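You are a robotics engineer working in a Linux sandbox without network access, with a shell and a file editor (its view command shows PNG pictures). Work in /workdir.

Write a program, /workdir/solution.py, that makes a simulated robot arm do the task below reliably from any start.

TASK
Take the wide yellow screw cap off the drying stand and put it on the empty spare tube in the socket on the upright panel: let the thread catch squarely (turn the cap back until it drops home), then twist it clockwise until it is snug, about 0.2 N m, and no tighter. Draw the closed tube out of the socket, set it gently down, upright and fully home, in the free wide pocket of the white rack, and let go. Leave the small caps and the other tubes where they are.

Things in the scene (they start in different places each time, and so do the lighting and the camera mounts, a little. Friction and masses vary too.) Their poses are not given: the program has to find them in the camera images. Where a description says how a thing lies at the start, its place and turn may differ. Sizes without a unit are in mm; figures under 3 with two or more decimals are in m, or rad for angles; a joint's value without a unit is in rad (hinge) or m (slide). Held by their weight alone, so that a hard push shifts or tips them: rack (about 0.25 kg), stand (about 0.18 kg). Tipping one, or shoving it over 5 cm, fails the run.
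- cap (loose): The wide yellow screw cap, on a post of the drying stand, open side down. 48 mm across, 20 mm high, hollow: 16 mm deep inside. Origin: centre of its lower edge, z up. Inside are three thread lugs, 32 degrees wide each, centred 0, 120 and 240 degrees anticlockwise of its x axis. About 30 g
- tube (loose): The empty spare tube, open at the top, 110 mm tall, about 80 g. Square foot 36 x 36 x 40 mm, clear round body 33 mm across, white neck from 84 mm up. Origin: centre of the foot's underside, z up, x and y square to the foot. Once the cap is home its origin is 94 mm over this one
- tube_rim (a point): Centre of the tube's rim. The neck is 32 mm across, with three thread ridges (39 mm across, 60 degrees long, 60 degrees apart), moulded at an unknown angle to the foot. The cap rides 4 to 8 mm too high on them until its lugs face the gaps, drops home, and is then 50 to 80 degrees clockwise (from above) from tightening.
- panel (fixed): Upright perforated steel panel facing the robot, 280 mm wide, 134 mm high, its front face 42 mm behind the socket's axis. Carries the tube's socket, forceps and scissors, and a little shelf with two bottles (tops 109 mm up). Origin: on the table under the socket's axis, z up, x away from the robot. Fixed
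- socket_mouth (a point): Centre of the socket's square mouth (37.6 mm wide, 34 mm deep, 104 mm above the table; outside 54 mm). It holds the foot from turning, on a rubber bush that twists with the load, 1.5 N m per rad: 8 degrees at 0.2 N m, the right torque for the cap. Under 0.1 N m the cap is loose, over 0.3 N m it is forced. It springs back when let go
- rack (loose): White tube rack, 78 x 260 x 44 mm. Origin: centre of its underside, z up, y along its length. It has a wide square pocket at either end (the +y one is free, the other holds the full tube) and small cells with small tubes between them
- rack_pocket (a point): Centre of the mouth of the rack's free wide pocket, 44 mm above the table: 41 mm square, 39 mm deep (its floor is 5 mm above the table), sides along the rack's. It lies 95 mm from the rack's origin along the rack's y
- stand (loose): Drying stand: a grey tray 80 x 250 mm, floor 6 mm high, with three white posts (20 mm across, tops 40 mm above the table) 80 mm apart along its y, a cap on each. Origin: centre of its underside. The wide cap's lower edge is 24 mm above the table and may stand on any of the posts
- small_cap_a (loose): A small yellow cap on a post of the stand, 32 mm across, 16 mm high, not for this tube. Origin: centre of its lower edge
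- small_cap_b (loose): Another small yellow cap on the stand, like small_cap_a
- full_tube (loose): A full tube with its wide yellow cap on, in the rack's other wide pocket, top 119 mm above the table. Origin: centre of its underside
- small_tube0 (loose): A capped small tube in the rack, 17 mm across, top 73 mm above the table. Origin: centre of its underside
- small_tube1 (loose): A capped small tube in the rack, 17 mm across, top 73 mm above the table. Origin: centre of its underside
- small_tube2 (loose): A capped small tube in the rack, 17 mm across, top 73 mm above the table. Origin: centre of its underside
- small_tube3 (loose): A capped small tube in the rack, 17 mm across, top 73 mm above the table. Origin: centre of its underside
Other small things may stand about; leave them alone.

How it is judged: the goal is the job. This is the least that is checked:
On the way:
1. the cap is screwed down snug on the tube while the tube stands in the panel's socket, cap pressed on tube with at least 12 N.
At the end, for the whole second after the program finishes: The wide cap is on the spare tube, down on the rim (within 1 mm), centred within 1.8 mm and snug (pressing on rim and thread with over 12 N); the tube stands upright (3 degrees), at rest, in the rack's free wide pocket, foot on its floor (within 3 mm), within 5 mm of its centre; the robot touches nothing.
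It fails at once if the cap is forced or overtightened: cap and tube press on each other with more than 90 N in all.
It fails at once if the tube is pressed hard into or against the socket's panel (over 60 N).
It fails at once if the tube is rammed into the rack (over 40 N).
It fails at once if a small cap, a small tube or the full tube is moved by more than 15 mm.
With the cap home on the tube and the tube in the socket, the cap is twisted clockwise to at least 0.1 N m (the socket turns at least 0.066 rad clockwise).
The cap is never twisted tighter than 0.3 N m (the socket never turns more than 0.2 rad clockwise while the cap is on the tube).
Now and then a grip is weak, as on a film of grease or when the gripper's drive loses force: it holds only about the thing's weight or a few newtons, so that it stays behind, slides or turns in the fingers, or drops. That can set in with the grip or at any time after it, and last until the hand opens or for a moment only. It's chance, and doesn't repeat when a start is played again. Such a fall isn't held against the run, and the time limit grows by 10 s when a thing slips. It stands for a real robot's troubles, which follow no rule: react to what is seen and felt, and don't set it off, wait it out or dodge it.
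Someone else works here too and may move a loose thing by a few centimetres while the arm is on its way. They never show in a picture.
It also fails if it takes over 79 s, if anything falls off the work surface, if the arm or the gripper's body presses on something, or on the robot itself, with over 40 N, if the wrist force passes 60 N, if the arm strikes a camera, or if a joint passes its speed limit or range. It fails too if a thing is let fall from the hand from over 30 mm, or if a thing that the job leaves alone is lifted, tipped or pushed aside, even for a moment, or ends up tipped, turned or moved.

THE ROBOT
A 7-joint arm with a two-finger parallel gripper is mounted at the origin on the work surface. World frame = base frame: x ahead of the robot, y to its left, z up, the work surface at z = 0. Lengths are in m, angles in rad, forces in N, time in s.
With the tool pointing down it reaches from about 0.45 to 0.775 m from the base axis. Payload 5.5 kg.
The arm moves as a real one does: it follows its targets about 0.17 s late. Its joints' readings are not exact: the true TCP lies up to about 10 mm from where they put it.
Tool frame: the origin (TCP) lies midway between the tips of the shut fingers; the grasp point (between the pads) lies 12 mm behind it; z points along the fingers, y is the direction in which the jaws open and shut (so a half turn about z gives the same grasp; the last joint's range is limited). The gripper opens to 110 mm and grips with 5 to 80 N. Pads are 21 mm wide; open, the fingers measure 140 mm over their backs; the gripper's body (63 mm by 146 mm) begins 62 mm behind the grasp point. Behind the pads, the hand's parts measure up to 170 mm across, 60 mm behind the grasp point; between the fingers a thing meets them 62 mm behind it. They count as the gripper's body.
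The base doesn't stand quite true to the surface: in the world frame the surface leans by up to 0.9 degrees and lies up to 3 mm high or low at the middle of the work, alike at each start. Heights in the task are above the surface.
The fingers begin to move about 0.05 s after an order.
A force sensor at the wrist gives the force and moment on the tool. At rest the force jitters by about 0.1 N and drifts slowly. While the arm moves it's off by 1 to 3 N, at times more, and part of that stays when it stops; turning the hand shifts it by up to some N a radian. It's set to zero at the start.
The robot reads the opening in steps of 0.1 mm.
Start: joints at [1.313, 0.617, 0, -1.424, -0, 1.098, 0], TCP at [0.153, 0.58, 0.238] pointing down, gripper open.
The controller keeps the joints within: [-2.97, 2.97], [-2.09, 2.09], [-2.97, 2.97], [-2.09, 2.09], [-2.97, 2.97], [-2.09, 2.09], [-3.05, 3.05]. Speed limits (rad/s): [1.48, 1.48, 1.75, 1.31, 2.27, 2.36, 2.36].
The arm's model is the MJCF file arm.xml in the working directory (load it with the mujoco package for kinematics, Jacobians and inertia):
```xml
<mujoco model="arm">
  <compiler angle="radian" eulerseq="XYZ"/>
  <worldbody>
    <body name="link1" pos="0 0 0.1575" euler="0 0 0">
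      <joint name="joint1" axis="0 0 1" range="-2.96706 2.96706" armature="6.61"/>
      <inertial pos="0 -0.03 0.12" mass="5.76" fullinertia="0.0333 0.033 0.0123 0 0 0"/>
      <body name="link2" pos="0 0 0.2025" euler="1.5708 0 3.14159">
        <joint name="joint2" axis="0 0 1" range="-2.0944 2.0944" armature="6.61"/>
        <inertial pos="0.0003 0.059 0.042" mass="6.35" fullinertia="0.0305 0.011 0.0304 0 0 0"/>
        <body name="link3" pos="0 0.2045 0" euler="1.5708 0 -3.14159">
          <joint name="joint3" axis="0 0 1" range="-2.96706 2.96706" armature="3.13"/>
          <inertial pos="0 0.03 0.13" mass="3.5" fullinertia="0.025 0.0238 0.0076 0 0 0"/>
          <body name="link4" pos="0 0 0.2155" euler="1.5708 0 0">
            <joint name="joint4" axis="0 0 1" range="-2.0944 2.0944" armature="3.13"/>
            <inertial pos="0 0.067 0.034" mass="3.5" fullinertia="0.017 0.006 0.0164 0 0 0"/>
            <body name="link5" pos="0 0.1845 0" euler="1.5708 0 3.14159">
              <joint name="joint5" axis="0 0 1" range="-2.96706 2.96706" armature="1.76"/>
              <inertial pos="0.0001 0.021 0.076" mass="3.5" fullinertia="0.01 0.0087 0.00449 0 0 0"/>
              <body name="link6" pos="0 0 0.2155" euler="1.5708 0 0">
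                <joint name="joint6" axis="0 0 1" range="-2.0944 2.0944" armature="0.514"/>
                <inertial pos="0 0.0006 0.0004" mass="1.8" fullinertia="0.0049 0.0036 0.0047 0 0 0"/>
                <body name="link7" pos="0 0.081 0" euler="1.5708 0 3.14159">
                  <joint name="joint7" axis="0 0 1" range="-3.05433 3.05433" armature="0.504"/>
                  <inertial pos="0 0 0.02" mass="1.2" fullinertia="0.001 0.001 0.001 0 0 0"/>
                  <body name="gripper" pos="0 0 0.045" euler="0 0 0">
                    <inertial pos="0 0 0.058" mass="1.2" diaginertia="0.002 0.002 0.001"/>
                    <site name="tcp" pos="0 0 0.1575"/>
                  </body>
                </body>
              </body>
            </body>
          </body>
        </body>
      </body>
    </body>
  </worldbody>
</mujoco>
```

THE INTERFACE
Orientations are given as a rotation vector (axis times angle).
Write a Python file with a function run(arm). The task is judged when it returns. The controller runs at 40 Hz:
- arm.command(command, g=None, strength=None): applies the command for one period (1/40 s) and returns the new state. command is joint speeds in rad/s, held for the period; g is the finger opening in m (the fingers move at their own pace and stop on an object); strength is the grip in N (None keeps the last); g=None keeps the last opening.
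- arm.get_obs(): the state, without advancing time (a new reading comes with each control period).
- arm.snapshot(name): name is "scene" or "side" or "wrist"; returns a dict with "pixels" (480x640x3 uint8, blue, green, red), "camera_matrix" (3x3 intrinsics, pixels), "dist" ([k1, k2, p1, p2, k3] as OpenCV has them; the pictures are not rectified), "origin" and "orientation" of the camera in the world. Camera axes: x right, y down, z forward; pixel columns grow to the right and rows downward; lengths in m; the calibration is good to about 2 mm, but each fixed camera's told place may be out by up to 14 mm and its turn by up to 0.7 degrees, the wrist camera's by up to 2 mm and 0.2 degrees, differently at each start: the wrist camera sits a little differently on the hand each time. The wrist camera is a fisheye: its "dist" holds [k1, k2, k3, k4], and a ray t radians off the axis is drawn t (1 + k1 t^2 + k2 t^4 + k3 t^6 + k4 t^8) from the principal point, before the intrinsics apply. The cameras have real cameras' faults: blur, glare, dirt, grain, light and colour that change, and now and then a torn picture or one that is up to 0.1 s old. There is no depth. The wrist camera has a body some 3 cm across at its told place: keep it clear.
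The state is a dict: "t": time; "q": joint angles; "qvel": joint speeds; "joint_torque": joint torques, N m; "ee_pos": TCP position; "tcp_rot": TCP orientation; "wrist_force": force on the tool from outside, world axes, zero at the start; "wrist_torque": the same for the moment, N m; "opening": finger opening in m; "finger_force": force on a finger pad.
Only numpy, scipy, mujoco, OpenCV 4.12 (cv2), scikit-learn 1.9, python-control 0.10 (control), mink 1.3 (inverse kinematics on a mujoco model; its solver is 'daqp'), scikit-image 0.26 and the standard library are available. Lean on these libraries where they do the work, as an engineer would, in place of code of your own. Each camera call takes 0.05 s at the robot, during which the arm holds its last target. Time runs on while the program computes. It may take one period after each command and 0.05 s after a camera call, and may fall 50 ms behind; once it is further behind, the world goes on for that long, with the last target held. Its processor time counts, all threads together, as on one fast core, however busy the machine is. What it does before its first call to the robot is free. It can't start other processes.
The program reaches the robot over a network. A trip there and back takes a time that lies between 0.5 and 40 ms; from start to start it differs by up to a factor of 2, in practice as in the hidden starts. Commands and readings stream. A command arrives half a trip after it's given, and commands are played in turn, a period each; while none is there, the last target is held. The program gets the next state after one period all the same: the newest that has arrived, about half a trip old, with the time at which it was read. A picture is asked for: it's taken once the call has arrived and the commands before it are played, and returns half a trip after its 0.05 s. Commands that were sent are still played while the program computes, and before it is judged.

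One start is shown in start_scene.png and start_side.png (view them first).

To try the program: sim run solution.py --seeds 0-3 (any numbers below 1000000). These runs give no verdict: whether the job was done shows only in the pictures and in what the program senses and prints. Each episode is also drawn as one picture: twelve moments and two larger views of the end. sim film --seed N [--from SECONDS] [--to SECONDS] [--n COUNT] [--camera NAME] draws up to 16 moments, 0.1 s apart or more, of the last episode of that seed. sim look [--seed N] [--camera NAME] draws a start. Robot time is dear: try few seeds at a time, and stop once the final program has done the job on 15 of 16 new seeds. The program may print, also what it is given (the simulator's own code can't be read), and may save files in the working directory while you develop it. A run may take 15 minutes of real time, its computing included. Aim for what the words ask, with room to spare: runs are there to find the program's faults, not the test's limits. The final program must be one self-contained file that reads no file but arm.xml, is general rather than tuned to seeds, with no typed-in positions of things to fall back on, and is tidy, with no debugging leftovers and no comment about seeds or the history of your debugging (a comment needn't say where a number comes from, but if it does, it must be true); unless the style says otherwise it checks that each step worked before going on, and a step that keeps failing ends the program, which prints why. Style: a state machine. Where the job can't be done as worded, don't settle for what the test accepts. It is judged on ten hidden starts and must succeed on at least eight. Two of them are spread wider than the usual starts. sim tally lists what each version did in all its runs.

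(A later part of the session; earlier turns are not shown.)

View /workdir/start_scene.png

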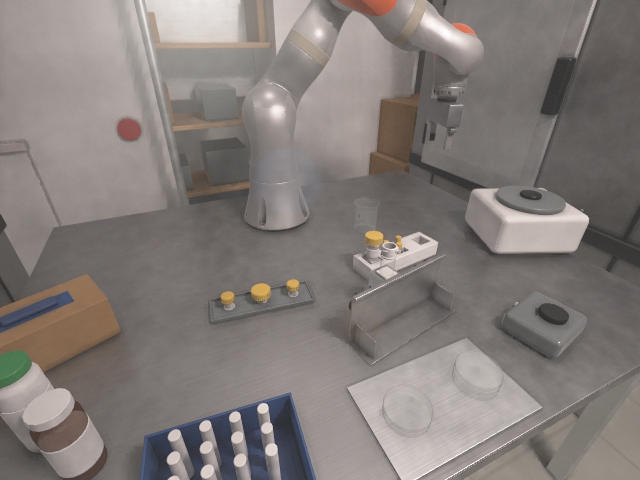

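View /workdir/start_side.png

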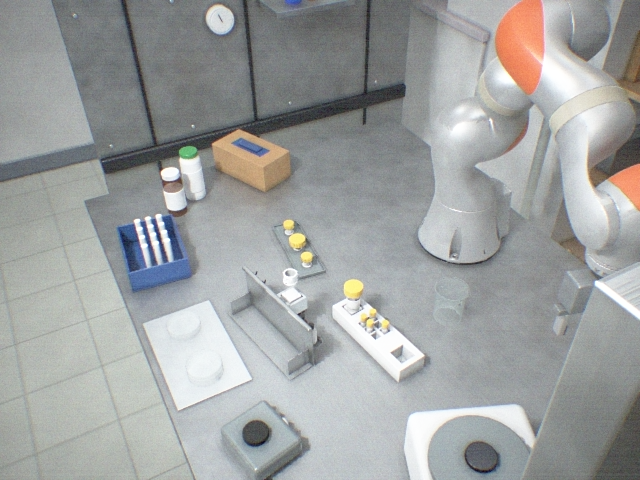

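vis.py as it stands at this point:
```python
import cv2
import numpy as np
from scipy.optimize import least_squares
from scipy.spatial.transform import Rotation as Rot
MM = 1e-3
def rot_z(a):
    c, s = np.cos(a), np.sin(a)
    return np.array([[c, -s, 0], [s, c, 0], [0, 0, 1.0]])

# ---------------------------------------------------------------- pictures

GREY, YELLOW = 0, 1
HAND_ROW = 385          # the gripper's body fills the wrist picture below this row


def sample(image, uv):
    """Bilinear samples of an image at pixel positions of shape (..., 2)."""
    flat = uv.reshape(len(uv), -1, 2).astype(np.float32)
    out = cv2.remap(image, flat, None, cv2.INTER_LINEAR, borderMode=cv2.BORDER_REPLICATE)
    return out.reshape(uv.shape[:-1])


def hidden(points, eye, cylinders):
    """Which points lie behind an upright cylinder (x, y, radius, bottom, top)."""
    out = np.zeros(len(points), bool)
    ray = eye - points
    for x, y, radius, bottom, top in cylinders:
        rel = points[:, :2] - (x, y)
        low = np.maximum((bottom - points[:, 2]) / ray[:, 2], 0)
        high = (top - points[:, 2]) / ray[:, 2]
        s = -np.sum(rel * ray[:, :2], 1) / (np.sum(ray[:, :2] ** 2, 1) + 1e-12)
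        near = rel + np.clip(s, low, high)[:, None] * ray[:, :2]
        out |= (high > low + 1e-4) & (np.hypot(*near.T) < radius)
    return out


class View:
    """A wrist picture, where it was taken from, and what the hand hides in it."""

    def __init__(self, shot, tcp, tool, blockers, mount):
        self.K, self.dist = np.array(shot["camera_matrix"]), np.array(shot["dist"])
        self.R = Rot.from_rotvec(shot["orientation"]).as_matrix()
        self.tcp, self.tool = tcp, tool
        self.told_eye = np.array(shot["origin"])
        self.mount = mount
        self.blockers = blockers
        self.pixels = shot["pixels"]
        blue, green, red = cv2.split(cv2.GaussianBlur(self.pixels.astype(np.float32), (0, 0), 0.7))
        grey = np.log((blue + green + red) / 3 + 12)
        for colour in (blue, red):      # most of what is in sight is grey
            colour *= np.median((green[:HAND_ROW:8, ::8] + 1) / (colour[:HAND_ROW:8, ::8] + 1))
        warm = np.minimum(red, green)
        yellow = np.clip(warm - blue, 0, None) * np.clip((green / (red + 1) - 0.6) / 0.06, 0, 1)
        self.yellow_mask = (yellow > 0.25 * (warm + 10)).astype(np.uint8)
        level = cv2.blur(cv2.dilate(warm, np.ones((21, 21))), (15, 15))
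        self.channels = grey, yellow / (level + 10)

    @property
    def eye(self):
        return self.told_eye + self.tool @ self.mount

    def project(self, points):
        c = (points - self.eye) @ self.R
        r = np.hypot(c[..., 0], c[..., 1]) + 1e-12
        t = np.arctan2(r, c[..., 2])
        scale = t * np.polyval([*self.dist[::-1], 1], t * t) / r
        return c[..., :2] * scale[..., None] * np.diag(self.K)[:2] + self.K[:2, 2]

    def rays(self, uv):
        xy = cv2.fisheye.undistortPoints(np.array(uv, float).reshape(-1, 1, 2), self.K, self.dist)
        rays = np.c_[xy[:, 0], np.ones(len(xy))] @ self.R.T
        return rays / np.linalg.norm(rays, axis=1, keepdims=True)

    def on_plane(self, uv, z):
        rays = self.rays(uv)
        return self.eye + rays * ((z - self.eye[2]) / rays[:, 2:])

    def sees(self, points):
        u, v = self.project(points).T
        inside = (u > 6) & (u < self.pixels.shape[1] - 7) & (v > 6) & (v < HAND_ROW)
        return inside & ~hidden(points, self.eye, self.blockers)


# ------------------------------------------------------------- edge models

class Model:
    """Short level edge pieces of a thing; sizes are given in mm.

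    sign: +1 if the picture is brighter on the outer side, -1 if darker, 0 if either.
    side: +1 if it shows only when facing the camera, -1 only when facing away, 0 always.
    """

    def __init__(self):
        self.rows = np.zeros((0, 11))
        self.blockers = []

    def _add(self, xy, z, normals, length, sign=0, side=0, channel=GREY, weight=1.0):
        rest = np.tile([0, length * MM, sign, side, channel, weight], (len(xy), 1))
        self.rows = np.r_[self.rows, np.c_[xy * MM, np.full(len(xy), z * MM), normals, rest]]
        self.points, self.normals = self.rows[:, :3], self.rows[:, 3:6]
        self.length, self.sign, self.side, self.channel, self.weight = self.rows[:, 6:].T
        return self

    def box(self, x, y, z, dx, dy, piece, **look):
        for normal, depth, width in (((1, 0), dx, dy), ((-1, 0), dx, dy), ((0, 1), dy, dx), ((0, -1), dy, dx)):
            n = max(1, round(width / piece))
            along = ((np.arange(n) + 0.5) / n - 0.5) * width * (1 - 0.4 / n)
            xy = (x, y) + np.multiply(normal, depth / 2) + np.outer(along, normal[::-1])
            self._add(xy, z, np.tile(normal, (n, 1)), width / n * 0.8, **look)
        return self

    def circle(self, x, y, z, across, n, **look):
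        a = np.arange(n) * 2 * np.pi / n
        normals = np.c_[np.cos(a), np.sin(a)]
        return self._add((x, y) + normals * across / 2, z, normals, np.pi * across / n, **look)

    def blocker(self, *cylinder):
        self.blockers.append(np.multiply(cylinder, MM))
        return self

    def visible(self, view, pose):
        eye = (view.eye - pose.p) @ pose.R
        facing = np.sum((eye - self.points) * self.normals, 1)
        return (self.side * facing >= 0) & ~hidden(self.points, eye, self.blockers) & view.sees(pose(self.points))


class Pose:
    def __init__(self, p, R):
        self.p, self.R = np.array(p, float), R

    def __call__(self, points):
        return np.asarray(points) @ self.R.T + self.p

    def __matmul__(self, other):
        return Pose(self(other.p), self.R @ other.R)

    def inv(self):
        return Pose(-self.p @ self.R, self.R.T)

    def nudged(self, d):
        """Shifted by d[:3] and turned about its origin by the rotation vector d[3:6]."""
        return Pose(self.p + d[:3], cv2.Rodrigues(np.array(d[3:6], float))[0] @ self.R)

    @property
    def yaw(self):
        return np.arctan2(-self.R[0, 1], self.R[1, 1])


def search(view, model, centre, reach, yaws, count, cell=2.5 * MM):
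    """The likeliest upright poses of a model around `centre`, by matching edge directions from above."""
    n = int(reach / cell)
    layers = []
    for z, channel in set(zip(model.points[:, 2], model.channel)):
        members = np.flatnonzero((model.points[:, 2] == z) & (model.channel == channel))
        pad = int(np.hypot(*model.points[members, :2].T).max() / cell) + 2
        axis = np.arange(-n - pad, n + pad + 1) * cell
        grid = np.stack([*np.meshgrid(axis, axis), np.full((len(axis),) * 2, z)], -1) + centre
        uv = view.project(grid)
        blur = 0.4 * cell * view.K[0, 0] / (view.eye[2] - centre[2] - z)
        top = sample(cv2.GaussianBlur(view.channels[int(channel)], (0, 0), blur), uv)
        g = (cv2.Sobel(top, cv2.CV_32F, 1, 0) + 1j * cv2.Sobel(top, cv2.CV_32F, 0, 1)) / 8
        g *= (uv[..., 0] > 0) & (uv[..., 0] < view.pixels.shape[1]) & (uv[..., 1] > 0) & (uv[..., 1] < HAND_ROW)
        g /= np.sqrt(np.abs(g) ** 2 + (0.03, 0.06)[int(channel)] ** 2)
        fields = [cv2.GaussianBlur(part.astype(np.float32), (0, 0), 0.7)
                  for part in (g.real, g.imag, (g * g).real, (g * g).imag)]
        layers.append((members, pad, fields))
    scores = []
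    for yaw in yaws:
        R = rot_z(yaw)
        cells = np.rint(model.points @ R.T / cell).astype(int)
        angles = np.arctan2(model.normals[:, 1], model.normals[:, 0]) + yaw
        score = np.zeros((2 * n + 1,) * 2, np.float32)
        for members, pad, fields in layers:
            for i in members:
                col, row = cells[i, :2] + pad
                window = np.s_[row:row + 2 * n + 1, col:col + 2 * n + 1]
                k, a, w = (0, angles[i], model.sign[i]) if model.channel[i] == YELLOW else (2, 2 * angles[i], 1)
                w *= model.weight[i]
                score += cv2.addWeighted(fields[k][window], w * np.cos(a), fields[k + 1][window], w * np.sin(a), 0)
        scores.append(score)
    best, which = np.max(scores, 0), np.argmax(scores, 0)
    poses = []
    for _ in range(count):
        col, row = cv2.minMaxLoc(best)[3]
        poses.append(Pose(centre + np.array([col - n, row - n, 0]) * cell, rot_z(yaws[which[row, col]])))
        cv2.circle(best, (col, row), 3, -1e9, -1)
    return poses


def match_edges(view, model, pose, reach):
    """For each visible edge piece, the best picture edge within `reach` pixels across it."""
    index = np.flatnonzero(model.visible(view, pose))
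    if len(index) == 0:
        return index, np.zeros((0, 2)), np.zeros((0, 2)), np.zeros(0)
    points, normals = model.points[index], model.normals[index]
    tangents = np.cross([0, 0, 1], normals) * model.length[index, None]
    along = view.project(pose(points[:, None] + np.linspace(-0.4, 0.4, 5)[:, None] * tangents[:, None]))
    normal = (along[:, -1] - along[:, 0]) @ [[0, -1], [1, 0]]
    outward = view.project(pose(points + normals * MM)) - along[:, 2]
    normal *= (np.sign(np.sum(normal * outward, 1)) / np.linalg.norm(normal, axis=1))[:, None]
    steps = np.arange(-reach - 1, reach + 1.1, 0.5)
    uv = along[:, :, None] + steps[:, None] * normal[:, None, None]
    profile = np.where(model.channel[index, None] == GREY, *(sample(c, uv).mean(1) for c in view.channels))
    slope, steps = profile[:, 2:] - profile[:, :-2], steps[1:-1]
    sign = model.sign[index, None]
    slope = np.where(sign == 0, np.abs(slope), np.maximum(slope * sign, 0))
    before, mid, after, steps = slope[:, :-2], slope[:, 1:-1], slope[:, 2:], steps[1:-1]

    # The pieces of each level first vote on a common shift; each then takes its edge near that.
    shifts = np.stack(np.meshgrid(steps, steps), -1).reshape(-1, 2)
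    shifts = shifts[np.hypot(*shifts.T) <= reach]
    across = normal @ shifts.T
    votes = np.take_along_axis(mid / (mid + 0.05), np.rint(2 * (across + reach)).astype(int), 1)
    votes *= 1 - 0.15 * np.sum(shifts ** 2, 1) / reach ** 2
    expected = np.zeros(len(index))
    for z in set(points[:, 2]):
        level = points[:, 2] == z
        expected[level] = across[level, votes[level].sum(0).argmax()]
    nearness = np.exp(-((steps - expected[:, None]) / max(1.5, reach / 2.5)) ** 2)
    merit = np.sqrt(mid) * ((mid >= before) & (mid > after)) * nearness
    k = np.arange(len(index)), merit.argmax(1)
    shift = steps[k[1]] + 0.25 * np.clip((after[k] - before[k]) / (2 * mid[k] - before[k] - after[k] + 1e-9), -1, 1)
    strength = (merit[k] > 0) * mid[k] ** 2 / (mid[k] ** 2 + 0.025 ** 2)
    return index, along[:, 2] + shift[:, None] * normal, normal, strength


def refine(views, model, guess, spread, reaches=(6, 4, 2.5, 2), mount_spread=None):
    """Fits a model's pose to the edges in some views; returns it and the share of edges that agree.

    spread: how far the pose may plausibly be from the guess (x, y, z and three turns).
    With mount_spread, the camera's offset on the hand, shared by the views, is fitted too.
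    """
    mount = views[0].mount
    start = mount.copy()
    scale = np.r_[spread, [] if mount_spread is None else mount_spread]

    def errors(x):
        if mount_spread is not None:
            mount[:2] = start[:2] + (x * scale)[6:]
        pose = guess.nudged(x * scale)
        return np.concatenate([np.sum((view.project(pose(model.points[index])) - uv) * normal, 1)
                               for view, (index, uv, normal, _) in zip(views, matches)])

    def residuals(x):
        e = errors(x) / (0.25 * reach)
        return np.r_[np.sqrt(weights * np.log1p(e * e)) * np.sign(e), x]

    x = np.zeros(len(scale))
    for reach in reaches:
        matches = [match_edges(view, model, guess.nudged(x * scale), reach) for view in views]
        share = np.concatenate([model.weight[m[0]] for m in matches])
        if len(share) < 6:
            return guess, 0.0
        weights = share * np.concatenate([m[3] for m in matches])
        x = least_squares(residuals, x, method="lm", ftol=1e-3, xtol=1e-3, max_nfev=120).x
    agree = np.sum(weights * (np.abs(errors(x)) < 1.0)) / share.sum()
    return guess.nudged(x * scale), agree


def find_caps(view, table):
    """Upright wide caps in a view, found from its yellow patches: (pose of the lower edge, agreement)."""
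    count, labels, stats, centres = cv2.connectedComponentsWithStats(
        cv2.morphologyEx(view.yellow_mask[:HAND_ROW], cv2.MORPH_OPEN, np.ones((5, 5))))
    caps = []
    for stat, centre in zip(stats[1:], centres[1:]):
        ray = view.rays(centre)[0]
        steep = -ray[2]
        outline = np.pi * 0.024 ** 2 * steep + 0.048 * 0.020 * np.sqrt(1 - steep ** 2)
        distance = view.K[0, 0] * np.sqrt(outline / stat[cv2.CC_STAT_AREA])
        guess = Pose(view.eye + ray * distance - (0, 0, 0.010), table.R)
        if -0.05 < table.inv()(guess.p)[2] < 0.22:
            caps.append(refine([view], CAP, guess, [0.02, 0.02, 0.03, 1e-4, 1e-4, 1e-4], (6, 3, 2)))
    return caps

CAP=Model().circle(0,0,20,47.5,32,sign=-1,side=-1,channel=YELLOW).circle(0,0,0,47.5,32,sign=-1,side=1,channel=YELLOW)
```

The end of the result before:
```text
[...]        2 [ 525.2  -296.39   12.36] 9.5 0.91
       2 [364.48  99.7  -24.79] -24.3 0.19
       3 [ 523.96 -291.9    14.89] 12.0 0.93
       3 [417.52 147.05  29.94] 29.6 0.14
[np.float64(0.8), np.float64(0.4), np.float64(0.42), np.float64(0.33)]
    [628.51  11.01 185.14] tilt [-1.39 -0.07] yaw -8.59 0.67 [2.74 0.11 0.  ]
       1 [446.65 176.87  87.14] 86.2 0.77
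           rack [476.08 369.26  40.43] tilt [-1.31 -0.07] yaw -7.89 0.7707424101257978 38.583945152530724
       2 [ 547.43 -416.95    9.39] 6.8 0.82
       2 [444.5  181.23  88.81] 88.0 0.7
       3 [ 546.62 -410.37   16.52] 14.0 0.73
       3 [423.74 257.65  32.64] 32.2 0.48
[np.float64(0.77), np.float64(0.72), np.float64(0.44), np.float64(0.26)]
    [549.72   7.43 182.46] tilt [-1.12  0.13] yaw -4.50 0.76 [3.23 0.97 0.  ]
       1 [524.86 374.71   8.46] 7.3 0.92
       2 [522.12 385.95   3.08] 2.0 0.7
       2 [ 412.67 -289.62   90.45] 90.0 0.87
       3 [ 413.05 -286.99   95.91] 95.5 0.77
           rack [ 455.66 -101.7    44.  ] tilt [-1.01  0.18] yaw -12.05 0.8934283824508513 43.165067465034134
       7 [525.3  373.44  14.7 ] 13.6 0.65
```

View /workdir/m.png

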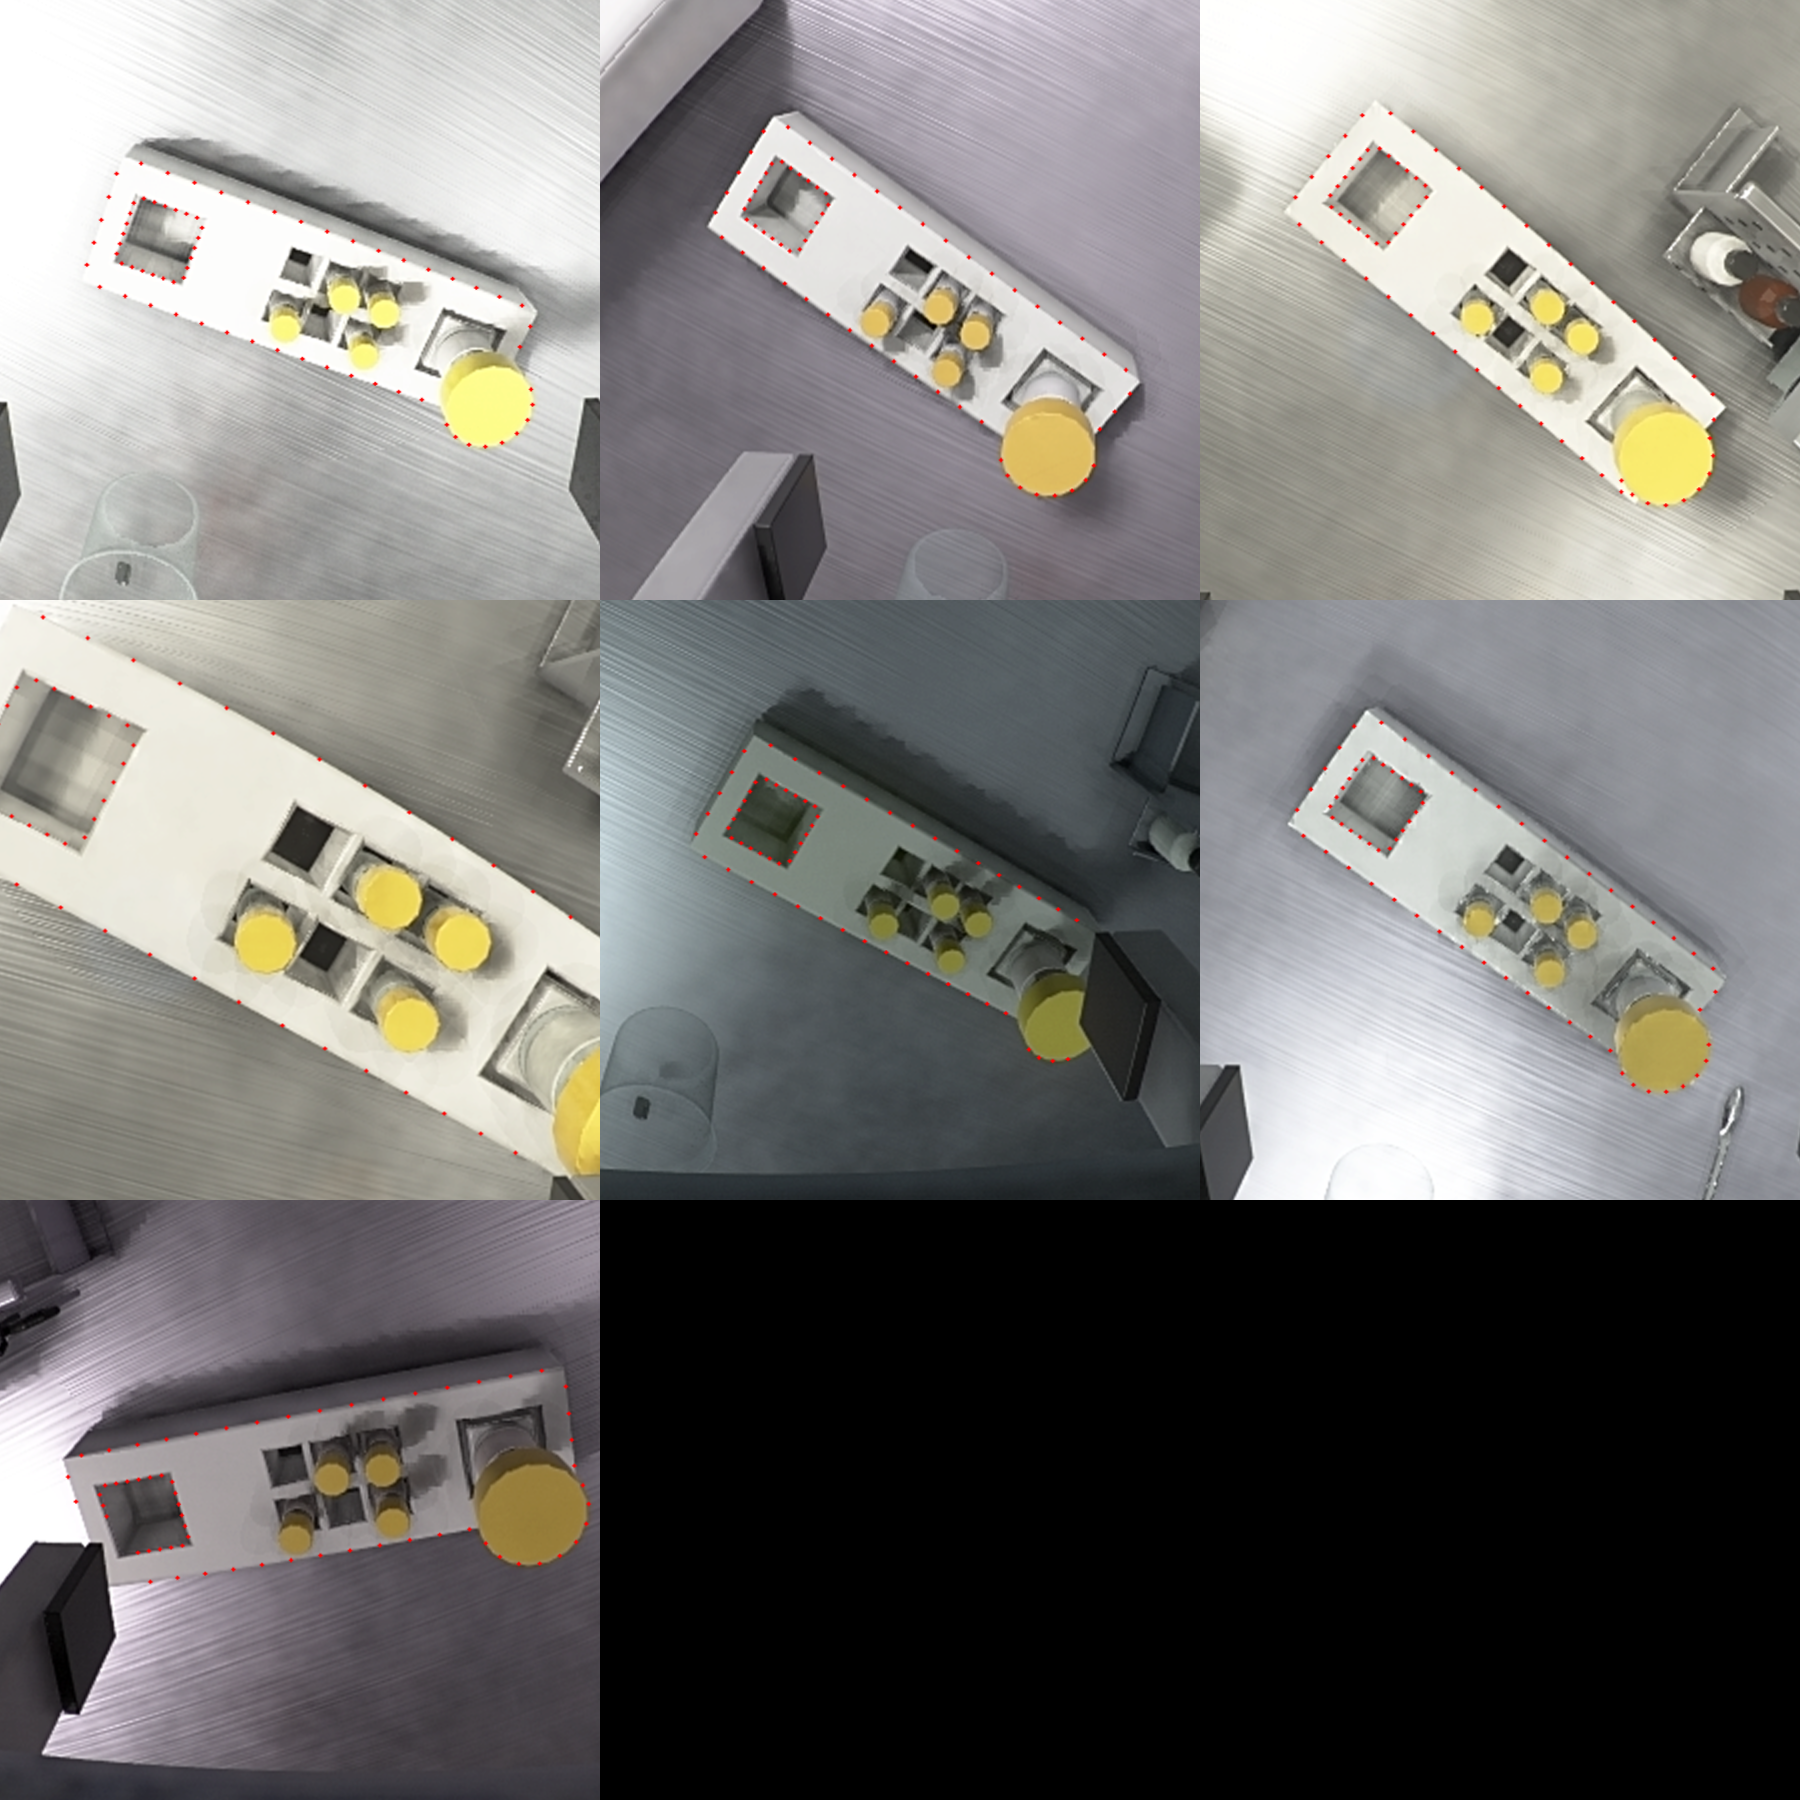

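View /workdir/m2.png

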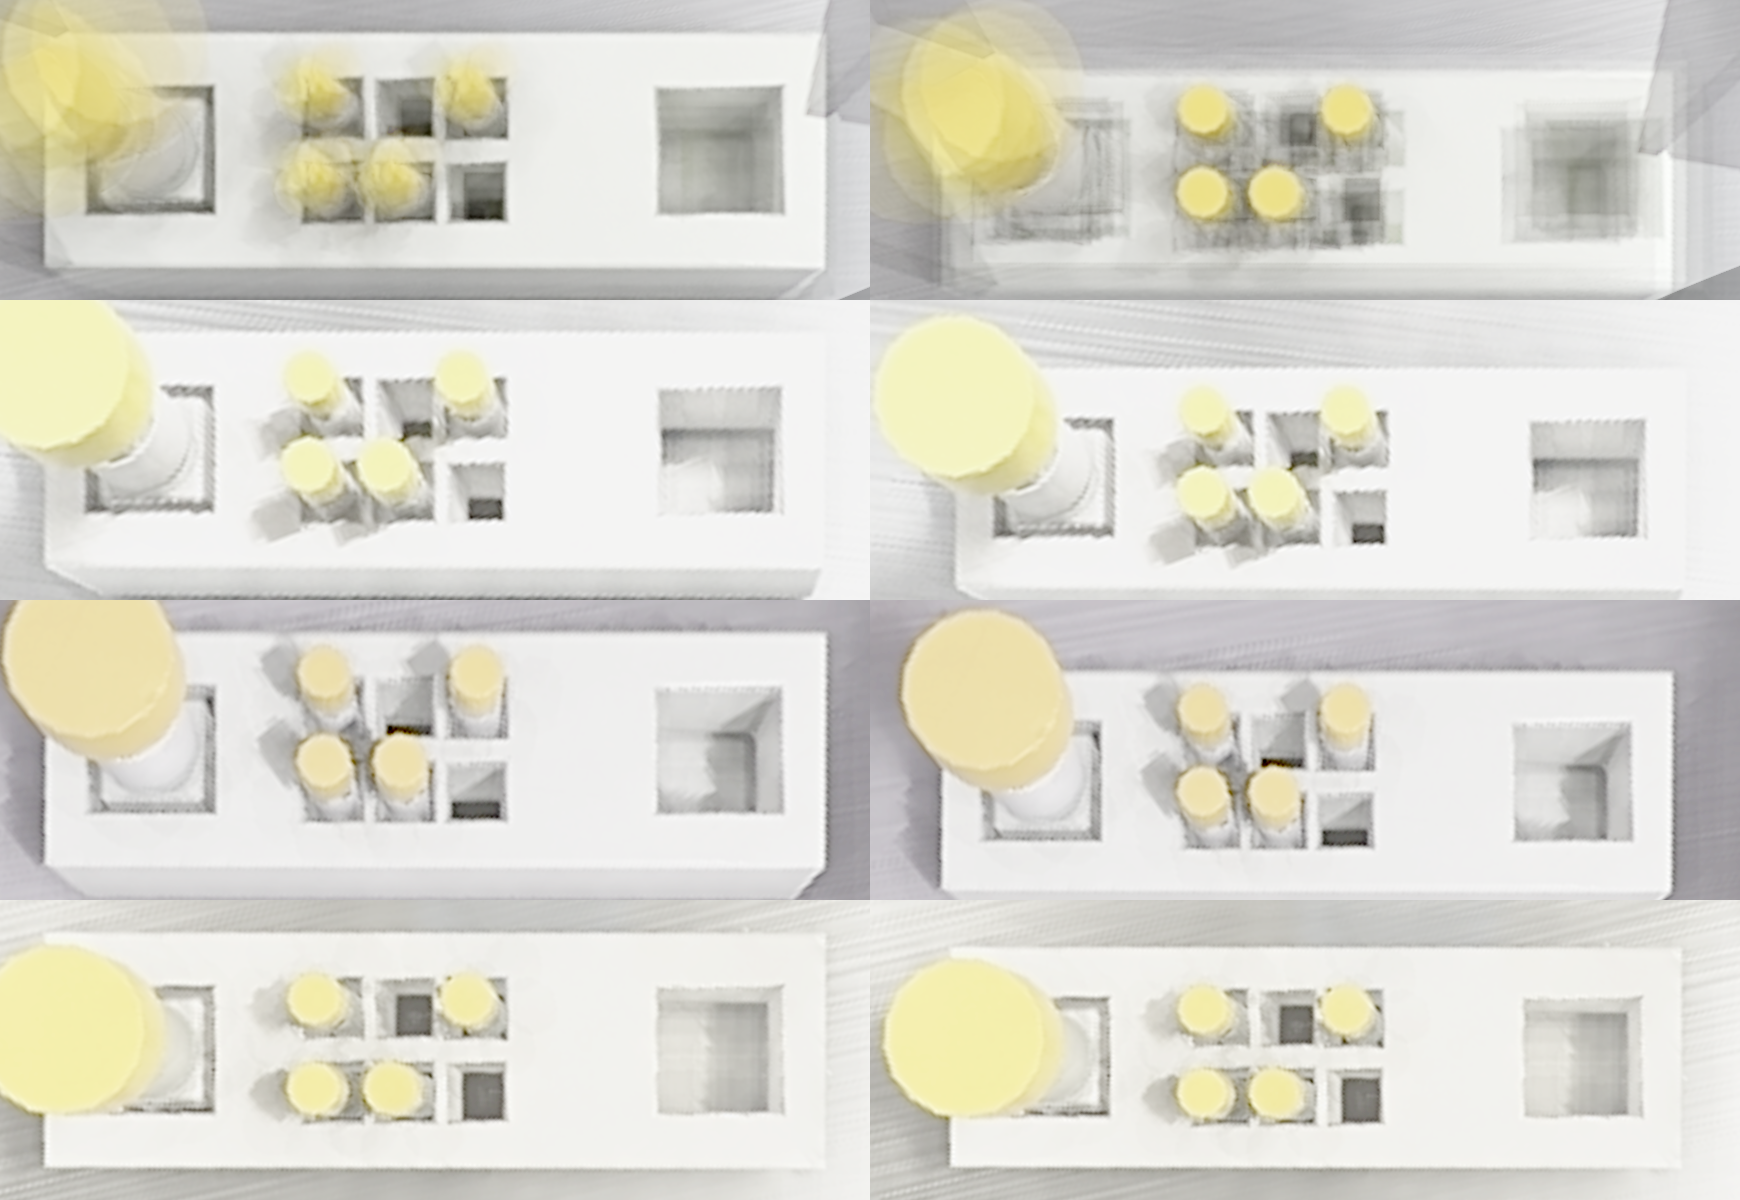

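```bash
cd /workdir; python - <<'E'
s=open('vis.py').read()
body=s[s.index("# ---------------------------------------------------------------- pictures"):s.index("def find_caps")]
open('part_vis.py','w').write(body)
E
cat > part_head.py <<'E'
"""Screws the wide yellow cap onto the spare tube and stands the closed tube in the rack.

Things are found by fitting edge models to wrist pictures; contacts are made under force
control. The job is a state machine (class Job): each state checks its own result and names
the next one, and a state that is entered too often ends the program with the reason.
"""
import cv2
import mujoco
import numpy as np
from scipy.interpolate import CubicSpline
from scipy.optimize import least_squares
from scipy.spatial.transform import Rotation as Rot

MM = 1e-3
DEG = np.pi / 180
UP = np.array([0.0, 0.0, 1.0])


class Trouble(Exception):
    """A step that cannot go on; its text is the reason."""


def rot_z(angle):
    c, s = np.cos(angle), np.sin(angle)
    return np.array([[c, -s, 0], [s, c, 0], [0, 0, 1.0]])


def azimuth(p):
    return np.arctan2(p[1], p[0])


E
cat > part_models.py <<'E'
def cap_model():
    """The wide cap's outline; origin at its lower edge. Its ribs make it look 46 mm across."""
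    look = dict(sign=-1, channel=YELLOW)
    return Model().circle(0, 0, 20, 46, 32, side=-1, **look).circle(0, 0, 0, 46, 32, side=1, **look)


def panel_model():
    """The open tube, its socket (with a chamfered mouth) and the panel's top bar; origin at the rim."""
    model = Model().circle(0, 0, 0, 32, 20, sign=-1).circle(0, 0, 0, 26, 16, sign=1).blocker(0, 0, 19, -26, -1)
    model.box(0, 0, -76, 54, 54, 9).box(0, 0, -76, 39.6, 39.6, 8, sign=1)
    return model.box(47, 0, -46, 10, 280, 20, weight=0.5)


def rack_model():
    """The rack's top and the full tube's cap; origin at the mouth of the free pocket."""
    model = Model().box(0, 0, 0, 41.6, 41.6, 6, sign=1).box(0, -95, 0, 78, 260, 16, weight=0.7)
    for x in (-14, 14):
        for y in (-81, -105, -129):
            model.box(x, y, 0, 19.5, 19.5, 20, sign=1, weight=0.4)
    model.box(0, -190, 0, 41.6, 41.6, 14, sign=1, weight=0.5).blocker(0, -190, 24, 45, 74)
    return model.circle(0, -190, 75, 47, 16, sign=-1, side=-1, channel=YELLOW, weight=0.5)


CAP, PANEL, RACK = cap_model(), panel_model(), rack_model()
FIXED = [1e-4] * 3


def find_caps(view, table):
    """Level wide caps among a view's yellow patches, as poses of their lower edges."""
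    patches = cv2.morphologyEx(view.yellow_mask[:HAND_ROW + 10], cv2.MORPH_OPEN, np.ones((5, 5)))
    _, _, stats, centres = cv2.connectedComponentsWithStats(patches)
    caps = []
    for area, centre in zip(stats[1:, cv2.CC_STAT_AREA], centres[1:]):
        ray = view.rays(centre)[0]
        outline = np.pi * 0.0235 ** 2 * -ray[2] + 0.047 * 0.020 * np.hypot(*ray[:2])
        guess = Pose(view.eye + ray * view.K[0, 0] * np.sqrt(outline / area) - 0.010 * UP, table.R)
        if -0.06 < table.inv()(guess.p)[2] < 0.2:
            pose, agree = refine([view], CAP, guess, [0.02, 0.02, 0.03, *FIXED], (6, 3, 2))
            if agree > 0.5 and CAP.visible(view, pose).mean() > 0.3:
                caps.append(pose)
    return caps


def best_fit(view, model, guesses, spread):
    return max((refine([view], model, guess, spread) for guess in guesses), key=lambda fit: fit[1])


E
cat > part_robot.py <<'E'
# ------------------------------------------------------------------- robot

DT = 1 / 40
Q_LIMIT = np.array([2.97, 2.09, 2.97, 2.09, 2.97, 2.09, 3.05]) - 0.02
QD_LIMIT = np.array([1.48, 1.48, 1.75, 1.31, 2.27, 2.36, 2.36])
IK_JOINTS = [0, 1, 3, 4, 5, 6]      # the third joint stays at zero, which keeps the elbow up


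class Robot:
    """Moves the hand, given as a place and a yaw about the table's normal, and reads the senses."""

    def __init__(self, arm):
        self.model = mujoco.MjModel.from_xml_path("arm.xml")
        self.data = mujoco.MjData(self.model)
        self.arm = arm
        self.obs = arm.get_obs()
        self.q = np.array(self.obs["q"])
        self.p = np.array(self.obs["ee_pos"])
        self.yaw = self.q[0] - self.q[6]
        self.lean = np.eye(3)           # the table's lean
        self.mount = np.zeros(3)        # the wrist camera's offset from its told place
        self.opening, self.strength = 0.11, 40
        self.rest_readings = []
        self.zero = np.zeros(6)

    def orientation(self, yaw):
        return self.lean @ rot_z(yaw) @ np.diag([-1.0, 1, -1])

    def ik(self, p, R, q):
        """Joint angles near q for a TCP pose, or None if there are none within the limits."""
        q, jacobian = q.copy(), np.zeros((6, 7))
        for _ in range(30):
            self.data.qpos[:] = q
            mujoco.mj_kinematics(self.model, self.data)
            turn = Rot.from_matrix(R @ self.data.site_xmat[0].reshape(3, 3).T).as_rotvec()
            error = np.r_[p - self.data.site_xpos[0], turn]
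            if np.abs(error).max() < 1e-6:
                return q if np.all(np.abs(q) < Q_LIMIT) else None
            mujoco.mj_comPos(self.model, self.data)
            mujoco.mj_jacSite(self.model, self.data, jacobian[:3], jacobian[3:], 0)
            change = np.linalg.lstsq(jacobian[:, IK_JOINTS], error, rcond=1e-4)[0]
            q[IK_JOINTS] += change * min(1, 0.4 / np.abs(change).max())
        return None

    def reaches(self, p, yaw):
        seed = self.q.copy()
        seed[[0, 4, 6]] = azimuth(p), 0, azimuth(p) - yaw
        return self.ik(p, self.orientation(yaw), seed) is not None

    @property
    def tcp(self):
        return Pose(self.obs["ee_pos"], Rot.from_rotvec(self.obs["tcp_rot"]).as_matrix())

    @property
    def true_yaw(self):
        """The yaw the hand has got to; self.yaw is the one it is heading for."""
        return self.yaw - Rot.from_matrix(self.orientation(self.yaw).T @ self.tcp.R).as_rotvec()[2]

    def step(self, q):
        speed = (q - self.q) / DT
        speed /= max(1, np.max(np.abs(speed) / (0.9 * QD_LIMIT)))
        self.q = self.q + speed * DT
        self.obs = self.arm.command(speed, g=self.opening, strength=self.strength)

    def servo(self, p, yaw):
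        q = self.ik(p, self.orientation(yaw), self.q)
        if q is None:
            raise Trouble("the arm is at the end of its reach")
        self.p, self.yaw = np.array(p), yaw
        self.step(q)

    def wait(self, seconds):
        for _ in range(round(seconds / DT)):
            self.step(self.q)

    def move(self, p, yaw=None, speed=0.5):
        """A smooth move, straight in radius, azimuth and height."""
        yaw = self.yaw if yaw is None else yaw
        start, goal = (np.array([np.hypot(*x[:2]), azimuth(x), x[2], a]) for x, a in ((self.p, self.yaw), (p, yaw)))
        knots, path = np.linspace(0, 1, 12), [self.q]
        for radius, angle, z, turn in start + knots[1:, None] * (goal - start):
            path.append(self.ik(rot_z(angle) @ (radius, 0, z), self.orientation(turn), path[-1]))
            if path[-1] is None:
                raise Trouble(f"no way to {np.round(p, 3)} within the arm's reach")
        spline = CubicSpline(knots, path)
        length = np.linalg.norm(p - self.p)
        duration = max(np.pi / 2 * np.max(np.abs(spline(knots, 1)) / (0.8 * QD_LIMIT)),
                       np.pi / 2 * length / speed, np.sqrt(2.5 * length), 0.2)
        n = int(duration / DT) + 1
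        for s in (1 - np.cos(np.linspace(0, np.pi, n + 1)[1:])) / 2:
            self.step(spline(s))
        self.p, self.yaw = np.array(p), yaw

    def settle(self):
        """Waits until the arm has caught up with its target."""
        for _ in range(24):
            if np.abs(self.obs["q"] - self.q).max() < 6e-4:
                break
            self.step(self.q)

    def raw_wrench(self):
        return np.r_[self.obs["wrist_force"], self.obs["wrist_torque"]]

    def look(self, held=()):
        """A wrist view, taken at rest. `held` are cylinders in the hand: (radius, bottom, top) over the TCP."""
        self.settle()
        self.wait(0.1)
        shot = self.arm.snapshot("wrist")
        self.obs = self.arm.get_obs()
        tcp = self.tcp
        z = tcp.p[2]
        fingers = [(*tcp((0, side * (self.obs["opening"] / 2 + 0.007), 0))[:2], 0.014, z - 0.001, z + 0.08)
                   for side in (-1, 1)]
        things = [(*tcp.p[:2], radius, z + bottom, z + top) for radius, bottom, top in held]
        return View(shot, tcp.p, tcp.R, fingers + things, self.mount)


E
cat > part_job.py <<'E'
def run(arm):
    r=Robot(arm); r.opening=0
    views=[]
    for a in (35,0):
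        r.move(rot_z(a*DEG)@(.57,0,.40),a*DEG); views.append(r.look())
    v=views[-1]
    p,a=best_fit(v,PANEL,search(v,PANEL,np.array([.58,0,.18]),.18,np.arange(-36,37,3)*DEG,4),[.005,.005,.01,.02,.02,.05])
    print(p.p,a,r.obs['t'])
    r.opening=.11
    W=[]
    for y in (-1.2,0,1.2):
        y+=azimuth(p.p); r.move(p.p+rot_z(y)@(-.025,0,.04),y); W.append(r.look())
    p,a=refine(W,PANEL,p,[.005,.005,.01,.02,.02,.05],mount_spread=[.0015,.0015]); print(p.p,p.R[:2,2]/DEG,a,r.mount,r.obs['t'])
    r.lean=Rot.align_vectors([p.R[:,2]],[UP])[0].as_matrix()
    T=Pose(p((0,0,-.18)),r.lean)
    caps=[c for v in views for c in find_caps(v,T) if T.inv()(c.p)[2]<.06]
    if not caps:
        r.move(rot_z(-35*DEG)@(.57,0,.40),-35*DEG);caps=[c for c in find_caps(r.look(),T) if T.inv()(c.p)[2]<.06]
    c=caps[0]; y=azimuth(c.p); r.opening=.075
    r.move(np.r_[c.p[:2],.23],y)
    for h in (.1,.035):
        r.move(c.p+(0,0,h),y); v=r.look(); c=min(find_caps(v,T),key=lambda k:np.linalg.norm(k.p-c.p)); print('cap',c.p,T.inv()(c.p)[2])
        ray=c.p-v.eye; hh=T.inv()(c.p)[2]; c.p=c.p+ray*(.024-hh)/ray[2]; print('   ',c.p)
    r.move(c((0,0,-.001)),y); v=r.look(); print([k.p for k in find_caps(v,T)])
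    r.opening=.03; r.wait(.6); v=r.look(); print([k.p for k in find_caps(v,T)],r.obs['opening'],r.obs['finger_force'],r.raw_wrench())
    r.move(c((0,0,.04)),y); v=r.look(); print([r.tcp.inv()(k.p) for k in find_caps(v,T)],r.obs['t'])
    r.move(c((0,0,.2)),y)
    y=azimuth(p.p); r.move(p.p+rot_z(y)@(-.05,0,.02),y); v=r.look([(.025,0,.02)])
    k,a=refine([v],CAP,Pose(r.tcp.p,r.lean),[.003,.003,.003,*FIXED]); h=r.tcp.inv()(k.p); print('in hand',h,a)
    p2,a=refine([v],PANEL,p,[.002,.002,.002,.002,.002,.01]); print(p2.p-p.p,a)
    off=r.orientation(y)@h
    r.move(p2((0,0,.005))-off,y); r.settle(); r.wait(.2); z=r.raw_wrench(); t0=r.obs['t']; print('t0',t0)
    def f(): return r.raw_wrench()-z
    home=(p2((0,0,-.016))-off)
    while f()[2]<3 and r.p[2]>home[2]-.004: r.servo(r.p-r.lean[:,2]*.005*DT,y)
    r.wait(.6)
    print('h',(r.tcp.p-home),f(),r.obs['t'])
    for i in range(260):
        e=4-f()[2]
        r.servo(r.p-r.lean[:,2]*np.clip(e*.0004,-.004,.004)*DT,r.yaw+(20*DEG*DT if f()[2]>1 and abs(f()[5])<.08 else 0))
    print('h',(r.tcp.p-home),f(),r.obs['t']); r.look()
E
cat > harness.py <<'E'

import pickle as _pk, time as _tm, traceback as _tb
_run=run
class _Proxy:
    def __init__(s,arm): s.arm=arm; s.log=[]; s.shots=[]
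    def command(s,c,g=None,strength=None):
        if '_fault' in globals(): g,strength=_fault(s,g,strength)
        o=s.arm.command(c,g=g,strength=strength); s.log.append((np.array(c),g,o)); return o
    def get_obs(s): return s.arm.get_obs()
    def snapshot(s,n):
        x=s.arm.snapshot(n); s.shots.append(dict(x,obs=s.arm.get_obs(),name=n)); return x
def run(arm):
    np.set_printoptions(precision=4,suppress=True,linewidth=170)
    p=_Proxy(arm); name='d/r%d.pkl'%(_tm.time()*1000%1e8); print('LOG',name)
    try: _run(p)
    except Exception: print(_tb.format_exc())
    finally: _pk.dump((p.shots,p.log),open(name,'wb'))
E
cat > build.sh <<'E'
cat part_head.py part_vis.py part_models.py part_robot.py part_job.py > solution.py
cat solution.py harness.py $1 > try.py
E
sh build.sh; sim run try.py --seeds 0-1
```

```text
seed 0: ran (30.05 s, 0.19 s of it while the program computed)
  peaks (forces smoothed over 0.04 s; joint_speed as a share of its limit): {'wrist_N': 14.17, 'joint_speed': 0.75}
  printed:
    LOG d/r17052071.pkl
    [ 0.6156 -0.0076  0.1878] 0.7367544366892357 3.5
    [ 0.6145 -0.0093  0.1848] [-1.057   0.0337] 0.5278699864727889 [0.0003 0.0008 0.    ] 8.5583
    cap [ 0.4743 -0.1221  0.027 ] 0.024808094190128513
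        [ 0.474  -0.1221  0.0262]
    cap [ 0.4735 -0.1225  0.0256] 0.02336876829467703
        [ 0.4737 -0.1226  0.0262]
    [array([ 0.473 , -0.1226,  0.0255])]
    [] 0.047702 39.999213101982605 [ 1.6553 -1.8835 -0.1135 -0.078  -0.049   0.024 ]
    [array([ 0.0694, -0.1178,  0.118 ]), array([ 0.0926, -0.2282,  0.1149])] 14.4
    in hand [0. 0. 0.] 0.0
    [0.0004 0.0004 0.0031] 0.4605240040427421
    t0 17.2
    h [ 0.0003 -0.      0.    ] [-1.7396  0.1004 14.3461 -0.2352  0.2858 -0.0105] 22.1
    h [ 0.0001  0.     -0.0037] [-0.6157  1.5538 -0.2099  0.0444  0.0216 -0.0187] 28.6
seed 1: ran (29.97 s, 0.19 s of it while the program computed)
  peaks (forces smoothed over 0.04 s; joint_speed as a share of its limit): {'wrist_N': 13.78, 'joint_speed': 0.76}
  printed:
    LOG d/r17052072.pkl
    [ 0.5363 -0.0539  0.183 ] 0.9014312800807461 3.5
    [ 0.5345 -0.0565  0.1826] [-1.6638  0.144 ] 0.6678089831271972 [ 0.0004 -0.0009  0.    ] 8.5667
    cap [ 0.5254 -0.2934  0.0293] 0.026474943017846562
        [ 0.5246 -0.2931  0.0269]
    cap [ 0.5248 -0.2937  0.0283] 0.02547534014489001
        [ 0.5242 -0.2934  0.0269]
    [array([ 0.5184, -0.3944, -0.0279]), array([ 0.5239, -0.2935,  0.0274])]
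    [array([ 0.5182, -0.3946, -0.0284])] 0.047702 40.000033265314414 [-2.0039  0.6207  0.0785 -0.0064  0.0346  0.0135]
    [array([-0.1222, -0.1762,  0.114 ]), array([-0.042 , -0.092 ,  0.1149])] 14.125
    in hand [0. 0. 0.] 0.0
    [0.0006 0.0007 0.0037] 0.3932479828022854
    t0 17.125
    h [ 0.0003 -0.0001 -0.0001] [-1.3169 -0.9719 14.1704 -0.378   0.2138 -0.0163] 22.025
    h [-0.      0.      0.0008] [ 1.806  -0.6237  0.2562 -0.0475  0.0091 -0.0101] 28.525
seed 0 drawn, picture: /workdir/pics/film_9_0.png
seed 1 drawn, picture: /workdir/pics/film_9_1.png
2 run
```

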